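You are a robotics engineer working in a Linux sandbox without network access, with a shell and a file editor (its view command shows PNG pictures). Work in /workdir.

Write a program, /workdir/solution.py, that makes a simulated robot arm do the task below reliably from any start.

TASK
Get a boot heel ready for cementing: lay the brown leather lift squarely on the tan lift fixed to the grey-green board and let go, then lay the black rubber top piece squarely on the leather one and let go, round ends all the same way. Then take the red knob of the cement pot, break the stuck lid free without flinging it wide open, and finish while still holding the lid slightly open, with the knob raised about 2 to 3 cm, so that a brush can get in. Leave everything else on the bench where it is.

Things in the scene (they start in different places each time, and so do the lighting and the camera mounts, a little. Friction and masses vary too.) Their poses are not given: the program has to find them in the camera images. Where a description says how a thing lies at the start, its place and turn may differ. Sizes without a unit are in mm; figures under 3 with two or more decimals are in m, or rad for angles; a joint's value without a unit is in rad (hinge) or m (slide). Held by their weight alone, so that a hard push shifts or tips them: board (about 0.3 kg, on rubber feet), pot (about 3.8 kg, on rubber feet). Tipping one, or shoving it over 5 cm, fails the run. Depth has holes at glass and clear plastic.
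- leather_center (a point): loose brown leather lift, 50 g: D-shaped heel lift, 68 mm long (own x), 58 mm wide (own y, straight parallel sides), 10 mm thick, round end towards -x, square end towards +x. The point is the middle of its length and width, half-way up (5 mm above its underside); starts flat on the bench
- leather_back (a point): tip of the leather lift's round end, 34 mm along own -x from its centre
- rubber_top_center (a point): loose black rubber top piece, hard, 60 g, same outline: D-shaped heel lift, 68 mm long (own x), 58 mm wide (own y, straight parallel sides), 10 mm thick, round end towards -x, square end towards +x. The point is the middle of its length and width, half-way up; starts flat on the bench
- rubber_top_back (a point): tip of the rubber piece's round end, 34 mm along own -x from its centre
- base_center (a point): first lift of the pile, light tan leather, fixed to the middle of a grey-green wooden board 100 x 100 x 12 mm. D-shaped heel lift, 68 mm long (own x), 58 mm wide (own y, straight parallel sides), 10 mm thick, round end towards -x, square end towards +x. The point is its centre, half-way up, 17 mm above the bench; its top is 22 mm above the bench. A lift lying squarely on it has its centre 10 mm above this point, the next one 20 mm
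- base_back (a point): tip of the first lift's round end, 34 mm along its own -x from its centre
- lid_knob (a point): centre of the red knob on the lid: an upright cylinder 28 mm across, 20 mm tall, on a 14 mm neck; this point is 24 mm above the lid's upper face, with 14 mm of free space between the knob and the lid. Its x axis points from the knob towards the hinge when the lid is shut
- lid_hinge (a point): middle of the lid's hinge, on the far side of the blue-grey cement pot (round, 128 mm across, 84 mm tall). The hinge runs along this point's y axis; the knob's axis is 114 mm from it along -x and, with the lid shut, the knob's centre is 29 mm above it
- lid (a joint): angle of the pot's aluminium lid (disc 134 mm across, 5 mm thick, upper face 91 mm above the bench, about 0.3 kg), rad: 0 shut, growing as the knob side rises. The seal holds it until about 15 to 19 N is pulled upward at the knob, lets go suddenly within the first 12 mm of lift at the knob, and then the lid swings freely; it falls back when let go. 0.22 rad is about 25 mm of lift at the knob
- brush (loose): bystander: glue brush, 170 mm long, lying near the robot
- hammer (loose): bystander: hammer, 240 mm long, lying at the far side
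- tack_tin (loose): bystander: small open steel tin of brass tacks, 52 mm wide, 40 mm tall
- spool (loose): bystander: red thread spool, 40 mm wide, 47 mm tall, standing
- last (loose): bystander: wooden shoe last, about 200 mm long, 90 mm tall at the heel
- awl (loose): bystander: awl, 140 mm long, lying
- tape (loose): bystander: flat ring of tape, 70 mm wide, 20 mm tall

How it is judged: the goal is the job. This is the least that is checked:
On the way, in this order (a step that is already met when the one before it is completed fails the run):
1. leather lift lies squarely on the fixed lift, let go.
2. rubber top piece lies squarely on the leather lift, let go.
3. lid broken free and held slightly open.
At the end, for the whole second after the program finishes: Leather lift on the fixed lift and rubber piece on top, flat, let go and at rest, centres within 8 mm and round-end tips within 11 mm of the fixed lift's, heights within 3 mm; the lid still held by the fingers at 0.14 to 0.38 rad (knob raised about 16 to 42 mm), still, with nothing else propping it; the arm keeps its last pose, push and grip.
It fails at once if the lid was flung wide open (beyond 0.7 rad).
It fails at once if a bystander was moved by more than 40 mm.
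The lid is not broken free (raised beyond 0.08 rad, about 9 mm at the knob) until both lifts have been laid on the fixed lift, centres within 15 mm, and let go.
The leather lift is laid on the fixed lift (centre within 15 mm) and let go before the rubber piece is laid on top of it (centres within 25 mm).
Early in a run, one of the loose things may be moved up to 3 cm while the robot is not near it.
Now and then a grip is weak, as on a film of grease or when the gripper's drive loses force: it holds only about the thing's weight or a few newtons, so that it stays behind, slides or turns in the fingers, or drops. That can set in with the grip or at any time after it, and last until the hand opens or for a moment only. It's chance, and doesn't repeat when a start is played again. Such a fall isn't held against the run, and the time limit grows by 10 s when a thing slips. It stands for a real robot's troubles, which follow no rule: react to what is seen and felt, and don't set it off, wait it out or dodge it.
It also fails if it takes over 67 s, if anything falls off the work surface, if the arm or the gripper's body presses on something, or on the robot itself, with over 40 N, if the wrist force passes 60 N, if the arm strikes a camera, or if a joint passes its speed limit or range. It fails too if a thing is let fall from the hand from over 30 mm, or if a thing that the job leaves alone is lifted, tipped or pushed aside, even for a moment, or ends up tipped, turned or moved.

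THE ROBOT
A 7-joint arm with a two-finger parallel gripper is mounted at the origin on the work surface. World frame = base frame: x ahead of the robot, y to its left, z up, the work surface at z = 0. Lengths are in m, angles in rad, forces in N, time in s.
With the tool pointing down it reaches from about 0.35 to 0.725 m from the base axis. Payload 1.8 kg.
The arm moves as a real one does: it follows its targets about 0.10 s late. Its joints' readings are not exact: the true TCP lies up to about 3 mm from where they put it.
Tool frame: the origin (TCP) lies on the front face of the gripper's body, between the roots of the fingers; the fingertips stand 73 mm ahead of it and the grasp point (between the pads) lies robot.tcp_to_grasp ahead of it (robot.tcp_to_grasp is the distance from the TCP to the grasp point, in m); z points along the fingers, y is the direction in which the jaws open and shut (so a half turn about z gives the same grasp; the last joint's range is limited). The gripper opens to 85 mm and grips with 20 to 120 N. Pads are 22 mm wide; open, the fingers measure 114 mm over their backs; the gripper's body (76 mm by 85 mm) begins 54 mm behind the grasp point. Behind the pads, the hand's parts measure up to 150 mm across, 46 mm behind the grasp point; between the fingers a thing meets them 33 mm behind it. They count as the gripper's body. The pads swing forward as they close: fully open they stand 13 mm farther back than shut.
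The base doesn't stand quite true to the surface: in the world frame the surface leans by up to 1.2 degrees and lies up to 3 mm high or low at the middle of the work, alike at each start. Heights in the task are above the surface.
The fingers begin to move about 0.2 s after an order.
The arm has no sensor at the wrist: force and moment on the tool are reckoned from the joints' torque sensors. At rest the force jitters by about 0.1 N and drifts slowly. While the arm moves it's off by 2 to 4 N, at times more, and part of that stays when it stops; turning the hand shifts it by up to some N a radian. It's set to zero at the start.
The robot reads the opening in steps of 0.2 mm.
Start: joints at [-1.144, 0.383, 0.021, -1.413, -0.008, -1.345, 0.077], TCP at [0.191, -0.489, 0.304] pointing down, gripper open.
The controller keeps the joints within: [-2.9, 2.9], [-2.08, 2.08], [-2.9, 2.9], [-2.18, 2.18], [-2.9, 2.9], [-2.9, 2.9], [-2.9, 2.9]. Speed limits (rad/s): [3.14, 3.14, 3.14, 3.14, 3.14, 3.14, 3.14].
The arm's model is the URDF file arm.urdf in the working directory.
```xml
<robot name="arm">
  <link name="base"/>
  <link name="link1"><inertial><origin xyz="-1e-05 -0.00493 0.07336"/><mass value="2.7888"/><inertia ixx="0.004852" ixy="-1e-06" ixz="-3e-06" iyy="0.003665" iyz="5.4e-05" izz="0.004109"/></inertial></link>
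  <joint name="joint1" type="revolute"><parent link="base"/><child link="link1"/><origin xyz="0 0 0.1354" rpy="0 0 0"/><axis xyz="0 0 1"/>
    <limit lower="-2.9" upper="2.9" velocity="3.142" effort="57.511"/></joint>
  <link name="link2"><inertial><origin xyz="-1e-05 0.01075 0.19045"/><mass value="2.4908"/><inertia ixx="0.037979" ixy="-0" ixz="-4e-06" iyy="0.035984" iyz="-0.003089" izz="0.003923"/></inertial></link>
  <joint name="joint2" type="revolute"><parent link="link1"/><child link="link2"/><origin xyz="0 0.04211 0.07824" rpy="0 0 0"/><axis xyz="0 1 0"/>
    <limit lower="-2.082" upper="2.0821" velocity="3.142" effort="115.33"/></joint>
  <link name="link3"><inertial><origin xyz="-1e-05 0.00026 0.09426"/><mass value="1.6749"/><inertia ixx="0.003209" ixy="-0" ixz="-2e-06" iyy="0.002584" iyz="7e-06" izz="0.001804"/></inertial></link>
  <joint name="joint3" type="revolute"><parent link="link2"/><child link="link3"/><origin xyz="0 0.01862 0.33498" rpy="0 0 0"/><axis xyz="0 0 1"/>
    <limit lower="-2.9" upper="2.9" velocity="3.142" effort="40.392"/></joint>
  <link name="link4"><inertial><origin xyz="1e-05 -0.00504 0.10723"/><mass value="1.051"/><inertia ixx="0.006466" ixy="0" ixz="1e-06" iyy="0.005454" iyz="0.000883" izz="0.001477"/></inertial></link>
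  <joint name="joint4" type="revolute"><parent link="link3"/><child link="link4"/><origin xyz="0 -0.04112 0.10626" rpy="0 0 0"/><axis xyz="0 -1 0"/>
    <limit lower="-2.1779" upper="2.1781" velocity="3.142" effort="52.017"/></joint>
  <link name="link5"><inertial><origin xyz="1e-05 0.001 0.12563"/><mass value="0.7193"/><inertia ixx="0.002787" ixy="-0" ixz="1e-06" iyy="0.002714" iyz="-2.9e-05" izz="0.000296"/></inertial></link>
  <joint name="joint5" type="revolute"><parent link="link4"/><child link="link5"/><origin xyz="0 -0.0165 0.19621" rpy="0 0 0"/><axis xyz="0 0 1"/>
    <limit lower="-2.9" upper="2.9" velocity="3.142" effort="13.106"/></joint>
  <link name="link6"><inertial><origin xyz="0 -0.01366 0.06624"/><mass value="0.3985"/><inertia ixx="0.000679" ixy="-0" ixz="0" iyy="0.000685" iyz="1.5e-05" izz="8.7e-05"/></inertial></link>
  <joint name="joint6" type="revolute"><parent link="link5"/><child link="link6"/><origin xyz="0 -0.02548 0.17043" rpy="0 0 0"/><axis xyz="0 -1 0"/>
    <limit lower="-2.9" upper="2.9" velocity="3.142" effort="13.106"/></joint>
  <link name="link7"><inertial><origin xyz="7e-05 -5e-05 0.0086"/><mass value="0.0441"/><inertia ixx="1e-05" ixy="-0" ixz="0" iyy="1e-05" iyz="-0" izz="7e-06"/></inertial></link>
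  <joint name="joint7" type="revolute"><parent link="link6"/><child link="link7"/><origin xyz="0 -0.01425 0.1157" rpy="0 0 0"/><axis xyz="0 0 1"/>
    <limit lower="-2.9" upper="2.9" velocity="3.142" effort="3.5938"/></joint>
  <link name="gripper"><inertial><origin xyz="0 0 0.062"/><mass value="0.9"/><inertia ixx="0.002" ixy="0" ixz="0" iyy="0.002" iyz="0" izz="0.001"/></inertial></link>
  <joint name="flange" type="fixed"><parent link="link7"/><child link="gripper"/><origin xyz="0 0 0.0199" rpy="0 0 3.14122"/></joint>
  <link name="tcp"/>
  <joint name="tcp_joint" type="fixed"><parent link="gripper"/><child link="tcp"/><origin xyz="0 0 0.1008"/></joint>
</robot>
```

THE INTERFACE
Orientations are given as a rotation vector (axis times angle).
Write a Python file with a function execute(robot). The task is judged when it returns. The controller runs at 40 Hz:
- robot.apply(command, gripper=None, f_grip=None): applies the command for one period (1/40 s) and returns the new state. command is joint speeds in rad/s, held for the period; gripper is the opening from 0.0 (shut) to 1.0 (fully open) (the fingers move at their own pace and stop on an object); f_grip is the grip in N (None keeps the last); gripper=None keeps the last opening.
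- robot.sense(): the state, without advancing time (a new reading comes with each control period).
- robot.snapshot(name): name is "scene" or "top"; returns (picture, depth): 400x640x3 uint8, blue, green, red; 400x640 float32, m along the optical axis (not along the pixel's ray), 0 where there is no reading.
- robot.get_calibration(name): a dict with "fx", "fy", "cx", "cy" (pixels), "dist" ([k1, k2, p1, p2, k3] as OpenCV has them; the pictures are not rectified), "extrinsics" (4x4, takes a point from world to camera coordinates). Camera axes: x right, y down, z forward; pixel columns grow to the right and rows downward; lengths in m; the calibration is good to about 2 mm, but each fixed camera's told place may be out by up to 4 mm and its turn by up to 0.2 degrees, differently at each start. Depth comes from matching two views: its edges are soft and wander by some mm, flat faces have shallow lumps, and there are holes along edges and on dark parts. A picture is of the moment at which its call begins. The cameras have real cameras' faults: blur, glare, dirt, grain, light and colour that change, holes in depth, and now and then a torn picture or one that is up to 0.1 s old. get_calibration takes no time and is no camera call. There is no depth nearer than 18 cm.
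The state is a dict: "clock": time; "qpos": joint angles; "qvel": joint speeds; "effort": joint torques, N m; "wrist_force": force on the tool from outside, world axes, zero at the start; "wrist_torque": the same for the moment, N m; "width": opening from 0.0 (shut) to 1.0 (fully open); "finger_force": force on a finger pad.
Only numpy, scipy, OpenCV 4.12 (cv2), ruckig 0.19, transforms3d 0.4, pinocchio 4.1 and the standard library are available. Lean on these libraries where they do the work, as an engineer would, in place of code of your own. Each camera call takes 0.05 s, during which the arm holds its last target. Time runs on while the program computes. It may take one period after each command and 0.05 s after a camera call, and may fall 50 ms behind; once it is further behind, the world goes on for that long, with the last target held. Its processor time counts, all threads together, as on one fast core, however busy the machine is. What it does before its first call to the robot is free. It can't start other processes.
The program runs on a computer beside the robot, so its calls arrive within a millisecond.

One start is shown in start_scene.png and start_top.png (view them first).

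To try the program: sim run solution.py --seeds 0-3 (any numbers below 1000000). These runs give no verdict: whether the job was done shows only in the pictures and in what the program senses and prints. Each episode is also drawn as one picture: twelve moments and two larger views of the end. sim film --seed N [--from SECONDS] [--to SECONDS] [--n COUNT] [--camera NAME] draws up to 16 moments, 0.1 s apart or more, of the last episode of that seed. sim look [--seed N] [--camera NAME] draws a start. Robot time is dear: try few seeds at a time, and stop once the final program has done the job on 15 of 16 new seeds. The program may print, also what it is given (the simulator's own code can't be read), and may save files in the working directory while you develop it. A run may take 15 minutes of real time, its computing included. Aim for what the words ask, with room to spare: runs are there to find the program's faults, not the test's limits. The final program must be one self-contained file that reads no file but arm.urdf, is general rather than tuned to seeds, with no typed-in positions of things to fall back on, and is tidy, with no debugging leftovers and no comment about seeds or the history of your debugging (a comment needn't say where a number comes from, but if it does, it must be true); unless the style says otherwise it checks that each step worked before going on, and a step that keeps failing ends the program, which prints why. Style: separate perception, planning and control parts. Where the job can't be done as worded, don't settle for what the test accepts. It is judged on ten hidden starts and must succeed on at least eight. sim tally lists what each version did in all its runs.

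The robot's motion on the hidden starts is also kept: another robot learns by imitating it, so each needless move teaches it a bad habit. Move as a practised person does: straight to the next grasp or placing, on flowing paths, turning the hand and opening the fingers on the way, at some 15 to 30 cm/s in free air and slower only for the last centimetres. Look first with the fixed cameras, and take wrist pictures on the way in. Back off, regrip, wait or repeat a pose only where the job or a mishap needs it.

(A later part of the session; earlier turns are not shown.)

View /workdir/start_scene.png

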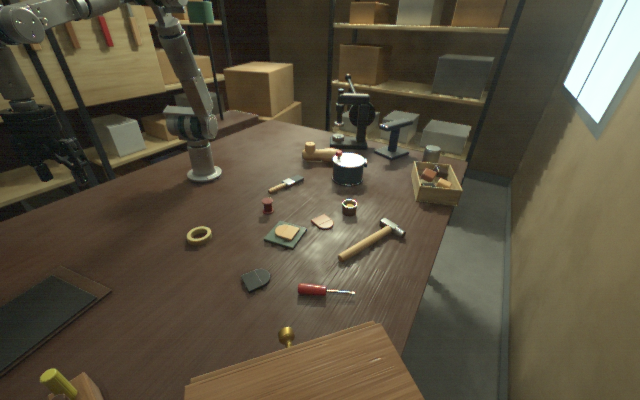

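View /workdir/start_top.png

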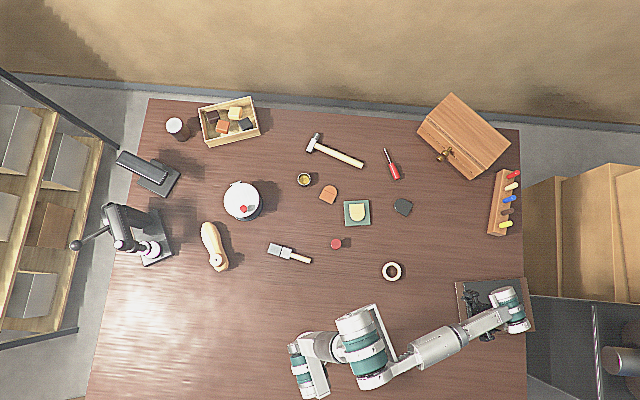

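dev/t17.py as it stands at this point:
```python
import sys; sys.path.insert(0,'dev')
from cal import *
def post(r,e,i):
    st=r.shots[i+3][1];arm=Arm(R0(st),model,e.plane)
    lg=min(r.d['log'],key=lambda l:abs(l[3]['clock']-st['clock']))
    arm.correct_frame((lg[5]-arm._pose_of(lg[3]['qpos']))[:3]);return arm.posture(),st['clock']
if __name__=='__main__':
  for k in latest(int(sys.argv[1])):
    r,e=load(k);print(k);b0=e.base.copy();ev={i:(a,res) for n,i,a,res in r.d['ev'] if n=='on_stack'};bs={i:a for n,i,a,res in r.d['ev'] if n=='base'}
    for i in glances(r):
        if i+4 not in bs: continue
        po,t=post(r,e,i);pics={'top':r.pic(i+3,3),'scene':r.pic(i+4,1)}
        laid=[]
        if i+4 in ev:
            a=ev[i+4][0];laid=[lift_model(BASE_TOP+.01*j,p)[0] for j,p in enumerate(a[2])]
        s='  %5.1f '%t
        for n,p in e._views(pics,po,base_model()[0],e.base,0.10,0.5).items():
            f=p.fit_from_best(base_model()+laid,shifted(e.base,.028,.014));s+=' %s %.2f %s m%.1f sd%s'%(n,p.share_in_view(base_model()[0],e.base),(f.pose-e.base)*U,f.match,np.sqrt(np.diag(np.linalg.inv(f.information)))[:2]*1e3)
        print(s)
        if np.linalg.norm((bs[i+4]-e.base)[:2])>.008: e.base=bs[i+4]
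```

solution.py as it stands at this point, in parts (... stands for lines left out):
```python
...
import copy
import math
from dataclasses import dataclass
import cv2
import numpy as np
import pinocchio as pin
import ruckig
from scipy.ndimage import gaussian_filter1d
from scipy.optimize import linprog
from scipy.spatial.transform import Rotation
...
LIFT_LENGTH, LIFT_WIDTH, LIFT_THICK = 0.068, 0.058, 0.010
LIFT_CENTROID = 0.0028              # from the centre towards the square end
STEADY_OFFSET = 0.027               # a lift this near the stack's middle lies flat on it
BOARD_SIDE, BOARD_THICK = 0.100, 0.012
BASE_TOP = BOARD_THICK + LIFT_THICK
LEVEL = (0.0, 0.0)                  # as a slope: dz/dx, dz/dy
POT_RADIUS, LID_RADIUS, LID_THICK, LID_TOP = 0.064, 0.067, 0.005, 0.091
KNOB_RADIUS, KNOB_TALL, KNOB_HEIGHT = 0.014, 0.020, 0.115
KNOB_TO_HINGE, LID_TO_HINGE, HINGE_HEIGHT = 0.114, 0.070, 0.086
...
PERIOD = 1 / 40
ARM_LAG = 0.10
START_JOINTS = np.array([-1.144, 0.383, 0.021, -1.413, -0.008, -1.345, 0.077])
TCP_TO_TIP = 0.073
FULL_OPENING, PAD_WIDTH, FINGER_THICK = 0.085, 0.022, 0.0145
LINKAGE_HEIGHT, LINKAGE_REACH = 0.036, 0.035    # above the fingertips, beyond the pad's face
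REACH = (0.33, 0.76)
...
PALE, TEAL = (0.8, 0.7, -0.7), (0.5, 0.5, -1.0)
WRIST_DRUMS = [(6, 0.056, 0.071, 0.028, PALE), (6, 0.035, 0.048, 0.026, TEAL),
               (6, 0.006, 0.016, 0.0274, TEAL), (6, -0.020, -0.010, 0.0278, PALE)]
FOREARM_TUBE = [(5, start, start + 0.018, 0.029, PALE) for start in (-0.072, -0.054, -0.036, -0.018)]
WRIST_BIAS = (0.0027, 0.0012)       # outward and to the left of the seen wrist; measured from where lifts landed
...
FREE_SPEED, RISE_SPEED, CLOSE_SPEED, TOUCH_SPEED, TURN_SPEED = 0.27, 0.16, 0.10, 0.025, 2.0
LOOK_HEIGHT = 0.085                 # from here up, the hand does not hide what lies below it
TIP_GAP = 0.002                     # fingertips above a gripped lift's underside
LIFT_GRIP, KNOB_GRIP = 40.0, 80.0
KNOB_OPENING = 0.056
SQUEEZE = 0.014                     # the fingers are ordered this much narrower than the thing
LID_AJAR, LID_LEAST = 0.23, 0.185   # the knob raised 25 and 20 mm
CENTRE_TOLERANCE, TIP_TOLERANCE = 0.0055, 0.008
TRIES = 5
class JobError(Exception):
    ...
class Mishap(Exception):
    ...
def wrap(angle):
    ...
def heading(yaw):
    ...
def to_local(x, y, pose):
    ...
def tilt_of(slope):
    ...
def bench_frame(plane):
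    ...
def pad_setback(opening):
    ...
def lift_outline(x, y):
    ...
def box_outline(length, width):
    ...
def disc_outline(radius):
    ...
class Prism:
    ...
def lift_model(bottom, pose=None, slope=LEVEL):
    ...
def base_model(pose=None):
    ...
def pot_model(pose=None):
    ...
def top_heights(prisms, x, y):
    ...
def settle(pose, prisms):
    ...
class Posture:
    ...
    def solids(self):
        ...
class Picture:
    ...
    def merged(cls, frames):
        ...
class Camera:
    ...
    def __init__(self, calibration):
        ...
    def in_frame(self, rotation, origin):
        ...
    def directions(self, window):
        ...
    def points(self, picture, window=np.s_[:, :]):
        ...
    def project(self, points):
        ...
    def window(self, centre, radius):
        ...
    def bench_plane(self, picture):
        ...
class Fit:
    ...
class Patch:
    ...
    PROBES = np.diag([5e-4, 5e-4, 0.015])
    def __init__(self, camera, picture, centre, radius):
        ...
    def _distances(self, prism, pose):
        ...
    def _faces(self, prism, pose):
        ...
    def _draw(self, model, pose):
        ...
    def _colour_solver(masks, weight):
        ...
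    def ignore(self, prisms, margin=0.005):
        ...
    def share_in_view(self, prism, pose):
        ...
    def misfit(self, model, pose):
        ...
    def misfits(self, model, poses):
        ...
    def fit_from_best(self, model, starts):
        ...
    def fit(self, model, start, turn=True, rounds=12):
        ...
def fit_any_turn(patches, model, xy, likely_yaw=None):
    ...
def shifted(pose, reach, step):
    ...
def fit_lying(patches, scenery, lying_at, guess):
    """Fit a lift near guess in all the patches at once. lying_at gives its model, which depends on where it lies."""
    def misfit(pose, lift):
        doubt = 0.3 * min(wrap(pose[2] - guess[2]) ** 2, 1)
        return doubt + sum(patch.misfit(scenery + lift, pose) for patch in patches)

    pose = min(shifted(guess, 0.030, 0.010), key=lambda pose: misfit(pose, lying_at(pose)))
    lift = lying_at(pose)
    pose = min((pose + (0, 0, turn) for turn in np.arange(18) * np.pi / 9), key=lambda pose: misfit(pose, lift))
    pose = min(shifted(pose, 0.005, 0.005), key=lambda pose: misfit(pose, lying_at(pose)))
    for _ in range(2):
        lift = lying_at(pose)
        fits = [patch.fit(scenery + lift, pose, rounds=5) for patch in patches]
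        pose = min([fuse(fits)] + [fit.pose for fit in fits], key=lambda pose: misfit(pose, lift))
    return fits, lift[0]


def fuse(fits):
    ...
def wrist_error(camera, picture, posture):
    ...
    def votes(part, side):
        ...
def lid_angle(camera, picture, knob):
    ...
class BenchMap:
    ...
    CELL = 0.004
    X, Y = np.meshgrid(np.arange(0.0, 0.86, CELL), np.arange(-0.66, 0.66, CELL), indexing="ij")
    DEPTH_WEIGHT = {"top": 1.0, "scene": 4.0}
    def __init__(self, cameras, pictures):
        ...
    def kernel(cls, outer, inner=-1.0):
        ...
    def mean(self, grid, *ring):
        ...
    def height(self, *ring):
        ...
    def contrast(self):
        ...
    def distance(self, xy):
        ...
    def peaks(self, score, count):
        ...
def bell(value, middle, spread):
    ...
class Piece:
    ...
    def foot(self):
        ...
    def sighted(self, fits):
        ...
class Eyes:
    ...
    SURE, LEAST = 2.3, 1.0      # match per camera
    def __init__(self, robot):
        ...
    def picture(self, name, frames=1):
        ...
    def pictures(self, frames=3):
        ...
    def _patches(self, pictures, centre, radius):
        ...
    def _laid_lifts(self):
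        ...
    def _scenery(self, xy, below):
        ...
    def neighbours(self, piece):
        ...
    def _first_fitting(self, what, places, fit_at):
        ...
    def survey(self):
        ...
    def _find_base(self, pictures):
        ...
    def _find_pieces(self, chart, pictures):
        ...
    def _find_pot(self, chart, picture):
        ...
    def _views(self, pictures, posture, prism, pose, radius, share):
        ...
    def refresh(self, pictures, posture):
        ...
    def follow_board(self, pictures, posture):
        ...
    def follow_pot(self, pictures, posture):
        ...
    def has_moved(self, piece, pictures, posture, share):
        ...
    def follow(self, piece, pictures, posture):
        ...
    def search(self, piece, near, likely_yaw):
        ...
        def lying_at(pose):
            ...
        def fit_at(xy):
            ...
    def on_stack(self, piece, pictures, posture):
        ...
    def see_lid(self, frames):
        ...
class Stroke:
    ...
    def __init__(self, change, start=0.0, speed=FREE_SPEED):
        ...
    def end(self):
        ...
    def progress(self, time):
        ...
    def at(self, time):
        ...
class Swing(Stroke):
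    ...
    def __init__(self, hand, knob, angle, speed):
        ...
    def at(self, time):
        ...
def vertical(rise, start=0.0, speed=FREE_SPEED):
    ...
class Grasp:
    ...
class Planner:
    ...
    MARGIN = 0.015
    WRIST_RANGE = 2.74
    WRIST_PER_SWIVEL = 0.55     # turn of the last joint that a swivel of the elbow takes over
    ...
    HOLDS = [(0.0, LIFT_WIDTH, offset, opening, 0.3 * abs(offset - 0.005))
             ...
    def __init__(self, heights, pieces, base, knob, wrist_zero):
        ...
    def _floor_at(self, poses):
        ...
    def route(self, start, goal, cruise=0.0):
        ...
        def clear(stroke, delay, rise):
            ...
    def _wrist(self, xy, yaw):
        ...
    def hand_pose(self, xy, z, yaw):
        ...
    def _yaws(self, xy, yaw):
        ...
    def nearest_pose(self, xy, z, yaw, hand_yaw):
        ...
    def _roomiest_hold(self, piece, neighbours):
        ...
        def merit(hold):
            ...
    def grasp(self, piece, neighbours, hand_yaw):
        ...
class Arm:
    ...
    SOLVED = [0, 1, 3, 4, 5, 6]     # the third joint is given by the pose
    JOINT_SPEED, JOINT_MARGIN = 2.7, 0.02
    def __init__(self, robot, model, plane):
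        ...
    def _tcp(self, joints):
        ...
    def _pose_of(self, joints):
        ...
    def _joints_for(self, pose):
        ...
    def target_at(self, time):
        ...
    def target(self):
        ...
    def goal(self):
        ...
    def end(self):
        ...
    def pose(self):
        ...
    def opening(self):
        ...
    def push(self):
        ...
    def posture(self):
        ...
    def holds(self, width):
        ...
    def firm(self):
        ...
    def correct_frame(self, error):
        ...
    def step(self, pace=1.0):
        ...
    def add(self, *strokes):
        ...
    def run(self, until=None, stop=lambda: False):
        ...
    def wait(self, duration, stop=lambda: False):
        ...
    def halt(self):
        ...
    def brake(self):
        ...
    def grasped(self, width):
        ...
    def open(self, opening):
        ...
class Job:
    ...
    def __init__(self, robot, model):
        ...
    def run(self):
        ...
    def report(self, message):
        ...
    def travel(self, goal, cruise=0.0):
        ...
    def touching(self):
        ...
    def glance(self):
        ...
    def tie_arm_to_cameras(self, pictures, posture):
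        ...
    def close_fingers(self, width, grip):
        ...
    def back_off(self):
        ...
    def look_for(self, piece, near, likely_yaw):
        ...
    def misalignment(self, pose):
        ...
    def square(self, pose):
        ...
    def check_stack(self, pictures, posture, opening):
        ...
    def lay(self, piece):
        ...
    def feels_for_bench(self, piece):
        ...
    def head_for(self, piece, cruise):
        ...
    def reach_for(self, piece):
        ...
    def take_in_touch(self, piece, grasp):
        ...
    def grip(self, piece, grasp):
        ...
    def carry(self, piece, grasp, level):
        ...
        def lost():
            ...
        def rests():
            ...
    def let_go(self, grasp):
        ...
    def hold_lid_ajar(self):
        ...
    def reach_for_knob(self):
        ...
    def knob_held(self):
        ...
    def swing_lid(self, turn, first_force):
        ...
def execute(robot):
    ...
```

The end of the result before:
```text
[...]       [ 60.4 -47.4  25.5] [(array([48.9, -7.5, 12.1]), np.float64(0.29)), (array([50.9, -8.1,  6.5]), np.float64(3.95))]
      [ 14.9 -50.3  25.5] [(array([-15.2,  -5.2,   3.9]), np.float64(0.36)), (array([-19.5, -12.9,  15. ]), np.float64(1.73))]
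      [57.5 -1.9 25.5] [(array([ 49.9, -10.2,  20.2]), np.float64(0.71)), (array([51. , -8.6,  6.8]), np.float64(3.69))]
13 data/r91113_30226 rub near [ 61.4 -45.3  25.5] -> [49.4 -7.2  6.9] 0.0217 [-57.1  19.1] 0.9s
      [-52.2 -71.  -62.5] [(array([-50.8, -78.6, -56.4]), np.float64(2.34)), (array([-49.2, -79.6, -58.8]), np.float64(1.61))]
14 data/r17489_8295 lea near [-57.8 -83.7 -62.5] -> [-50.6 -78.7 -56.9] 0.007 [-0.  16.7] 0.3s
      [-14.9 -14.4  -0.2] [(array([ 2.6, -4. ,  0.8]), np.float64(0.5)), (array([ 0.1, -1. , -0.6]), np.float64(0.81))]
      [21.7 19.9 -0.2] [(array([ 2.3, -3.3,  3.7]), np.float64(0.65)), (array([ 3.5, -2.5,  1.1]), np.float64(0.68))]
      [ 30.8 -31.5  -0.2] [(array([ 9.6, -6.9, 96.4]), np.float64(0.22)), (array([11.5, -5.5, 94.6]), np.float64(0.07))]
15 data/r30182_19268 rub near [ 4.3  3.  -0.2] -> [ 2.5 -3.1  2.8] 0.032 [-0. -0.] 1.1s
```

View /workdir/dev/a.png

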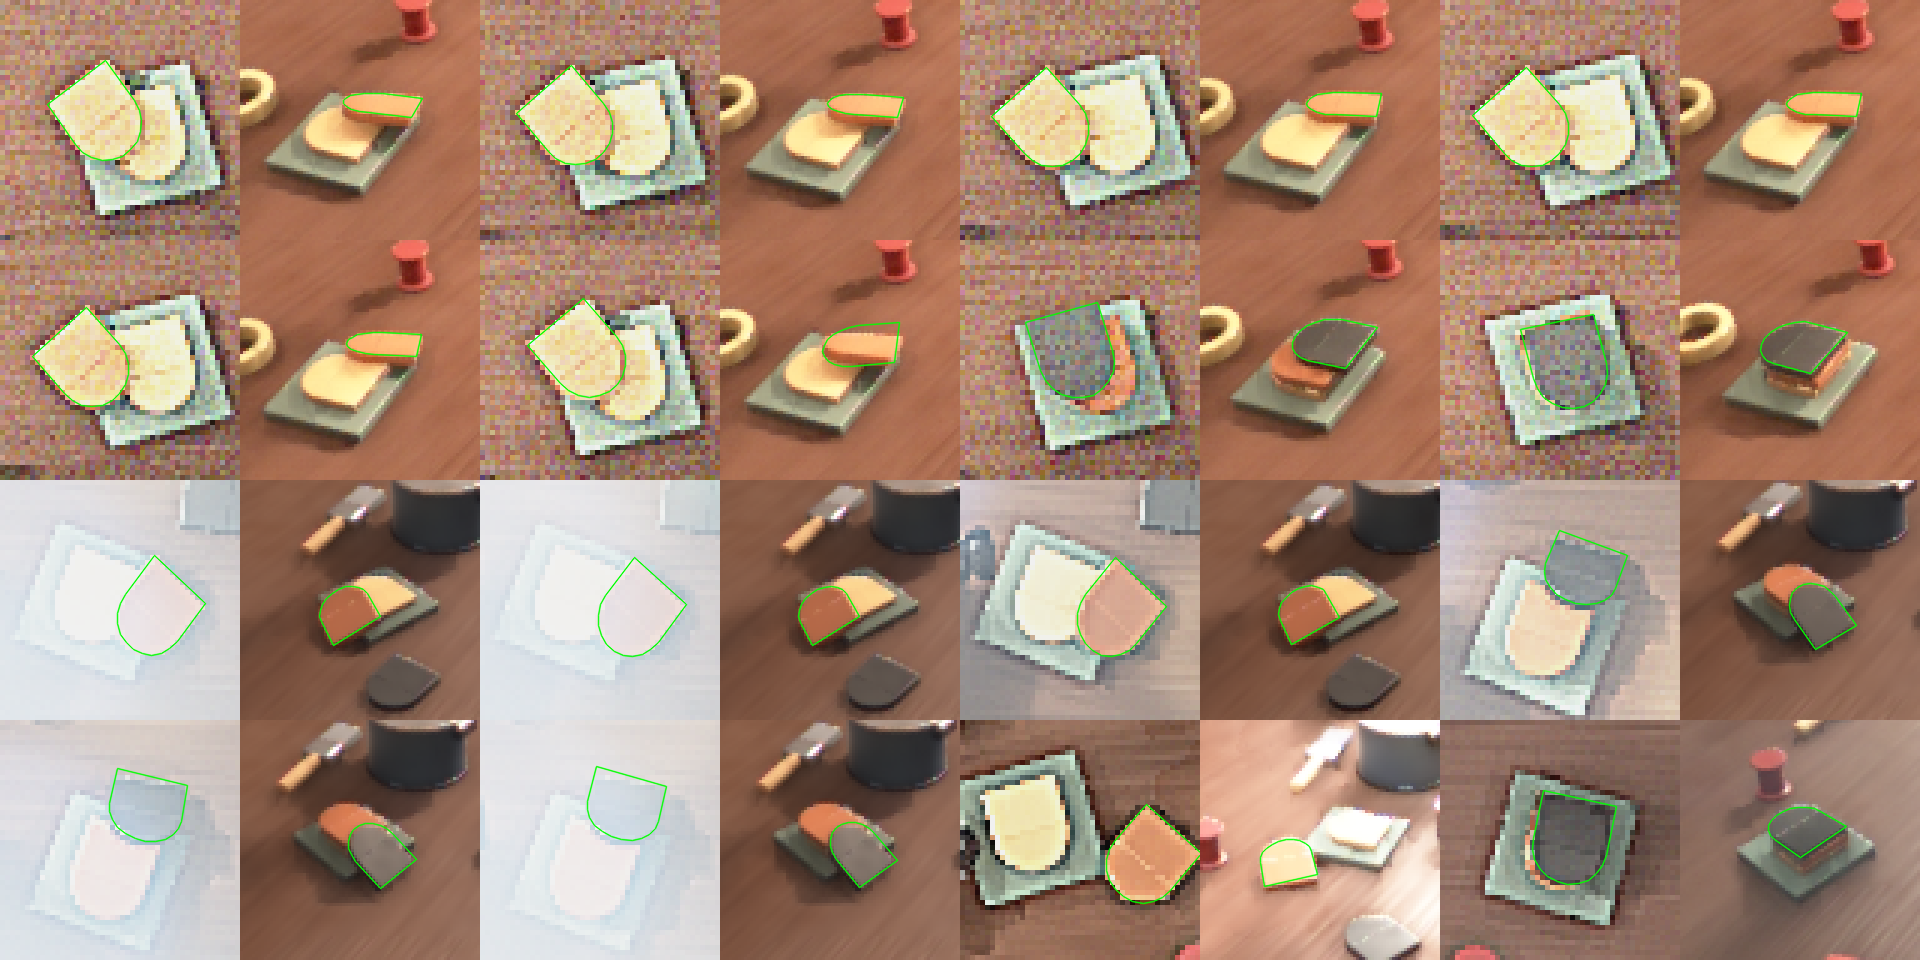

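```bash
cd /workdir && python3 - <<'E'
s=open('solution.py').read()
def rep(a,b,n=1):
    global s
    assert s.count(a)==n,(s.count(a),a)
    s=s.replace(a,b)
rep("""        lift = lying_at(pose)
        fits = [patch""","""        # Near an edge, a small shift decides whether it tips: the pictures tell which it did.
        lift = min(map(lying_at, shifted(pose, 0.004, 0.004)), key=lambda lift: misfit(pose, lift))
        fits = [patch""")
open('solution.py','w').write(s)
E
python3 dev/t20.py 57337 91113 17489 30182 | grep -v '^  '
cat > dev/t21.py <<'E'
import sys; sys.path.insert(0,'dev')
from t17 import *
T=[]
for k in sorted(glob.glob('data/r*'),key=os.path.getmtime):
    r,e=load(k);G=glances(r)
    for name,i,a,res in r.d['ev']:
        if name=='base': e.base=a
        if name=='on_stack' and i-4 in G:
            p=a[0][0];po,t=post(r,e,i-4);pics={'top':r.pic(i-1,3),'scene':r.pic(i,1)};m=lift_model(p['bottom'])[0]
            v=e._views(pics,po,m,p['pose'],.064,0);sh=[x.share_in_view(m,p['pose']) for x in v.values()]
            if min(sh)<.99: print(k,t,p['name'],np.array(sh)*100)
            if res[0] is None:
                for n in pics:
                    im,o=crop(e.cameras[n],pics[n],(*e.base[:2],.02),*((7,24,24) if n=='top' else (4,42,42)));T.append(im)
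                    f=v[n].fit(base_model(e.base)+[m],p['pose']);print('    ',n,rel(f.pose,e.base),f.match)
sheet(T,2)
E
python3 dev/t21.py
```

View /workdir/dev/a.png

```text
0 data/r57337_12800 lea near [23.5 20.4 18.2] -> [21.2 28.1 20.1] 0.0223 [  9.3 -46.3] 0.4s
1 data/r57337_12800 lea near [21.2 31.1 24.3] -> [16.9 40.5 23.4] 0.0154 [  7.8 -39. ] 0.4s
2 data/r57337_12800 lea near [16.8 44.4 24.3] -> [13.5 49.1 25.9] 0.0143 [  7.1 -35.6] 0.4s
3 data/r57337_12800 lea near [13.  53.2 25. ] -> [13.5 49.1 25.4] 0.0143 [  7.1 -35.6] 0.4s
4 data/r57337_12800 lea near [13.  53.2 25. ] -> [13.6 49.  25.5] 0.0147 [  7.3 -36.7] 0.4s
5 data/r57337_22777 lea near [23.8 20.4 18.1] -> [21.5 27.7 19.8] 0.022 [  9.3 -46.3] 0.4s
6 data/r57337_22777 rub near [20.1 18.1 -0.2] -> [14.3 17.1  1.5] 0.032 [-0. -0.] 0.4s
7 data/r57337_22777 rub near [ 3.1  0.4 -0.3] -> [-1.1  2.9 -1.8] 0.032 [-0. -0.] 1.3s
8 data/r91113_30226 lea near [ 12.6 -45.8 -20.3] -> [  6.4 -43.6 -17.4] 0.0149 [13.1 39.3] 0.4s
9 data/r91113_30226 lea near [ 17.9 -59.4  12.8] -> [  5.7 -44.5 -16. ] 0.0139 [12.2 36.7] 0.4s
10 data/r91113_30226 lea near [ 21.4 -80.5  21.4] -> [  5.3 -44.  -17.7] 0.0145 [12.4 37.3] 0.4s
11 data/r91113_30226 rub near [ 34.6 -16.5  25.1] -> [50.3 -9.8  1.5] 0.0217 [-60.4  20.1] 0.4s
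12 data/r91113_30226 rub near [ 48.  -10.6 -28.5] -> [ 50.1 -10.5   9.1] 0.0229 [-60.4  20.1] 1.2s
13 data/r91113_30226 rub near [ 61.4 -45.3  25.5] -> [49.3 -7.8  7.5] 0.0229 [-60.4  20.1] 1.2s
14 data/r17489_8295 lea near [-57.8 -83.7 -62.5] -> [-51.8 -79.  -56.6] 0.0071 [-14.8  14.8] 0.4s
15 data/r30182_19268 rub near [ 4.3  3.  -0.2] -> [ 2.5 -3.1  2.8] 0.032 [-0. -0.] 1.3s
Traceback (most recent call last):
  File "/workdir/dev/t21.py", line 9, in <module>
    p=a[0][0];po,t=post(r,e,i-4);pics={'top':r.pic(i-1,3),'scene':r.pic(i,1)};m=lift_model(p['bottom'])[0]
                   ~~~~^^^^^^^^^
  File "/workdir/dev/t17.py", line 6, in post
    arm.correct_frame((lg[5]-arm._pose_of(lg[3]['qpos']))[:3]);return arm.posture(),st['clock']
                       ~~~~~^~~~~~~~~~~~~~~~~~~~~~~~~~~~
ValueError: operands could not be broadcast together with shapes (6,) (7,)
```

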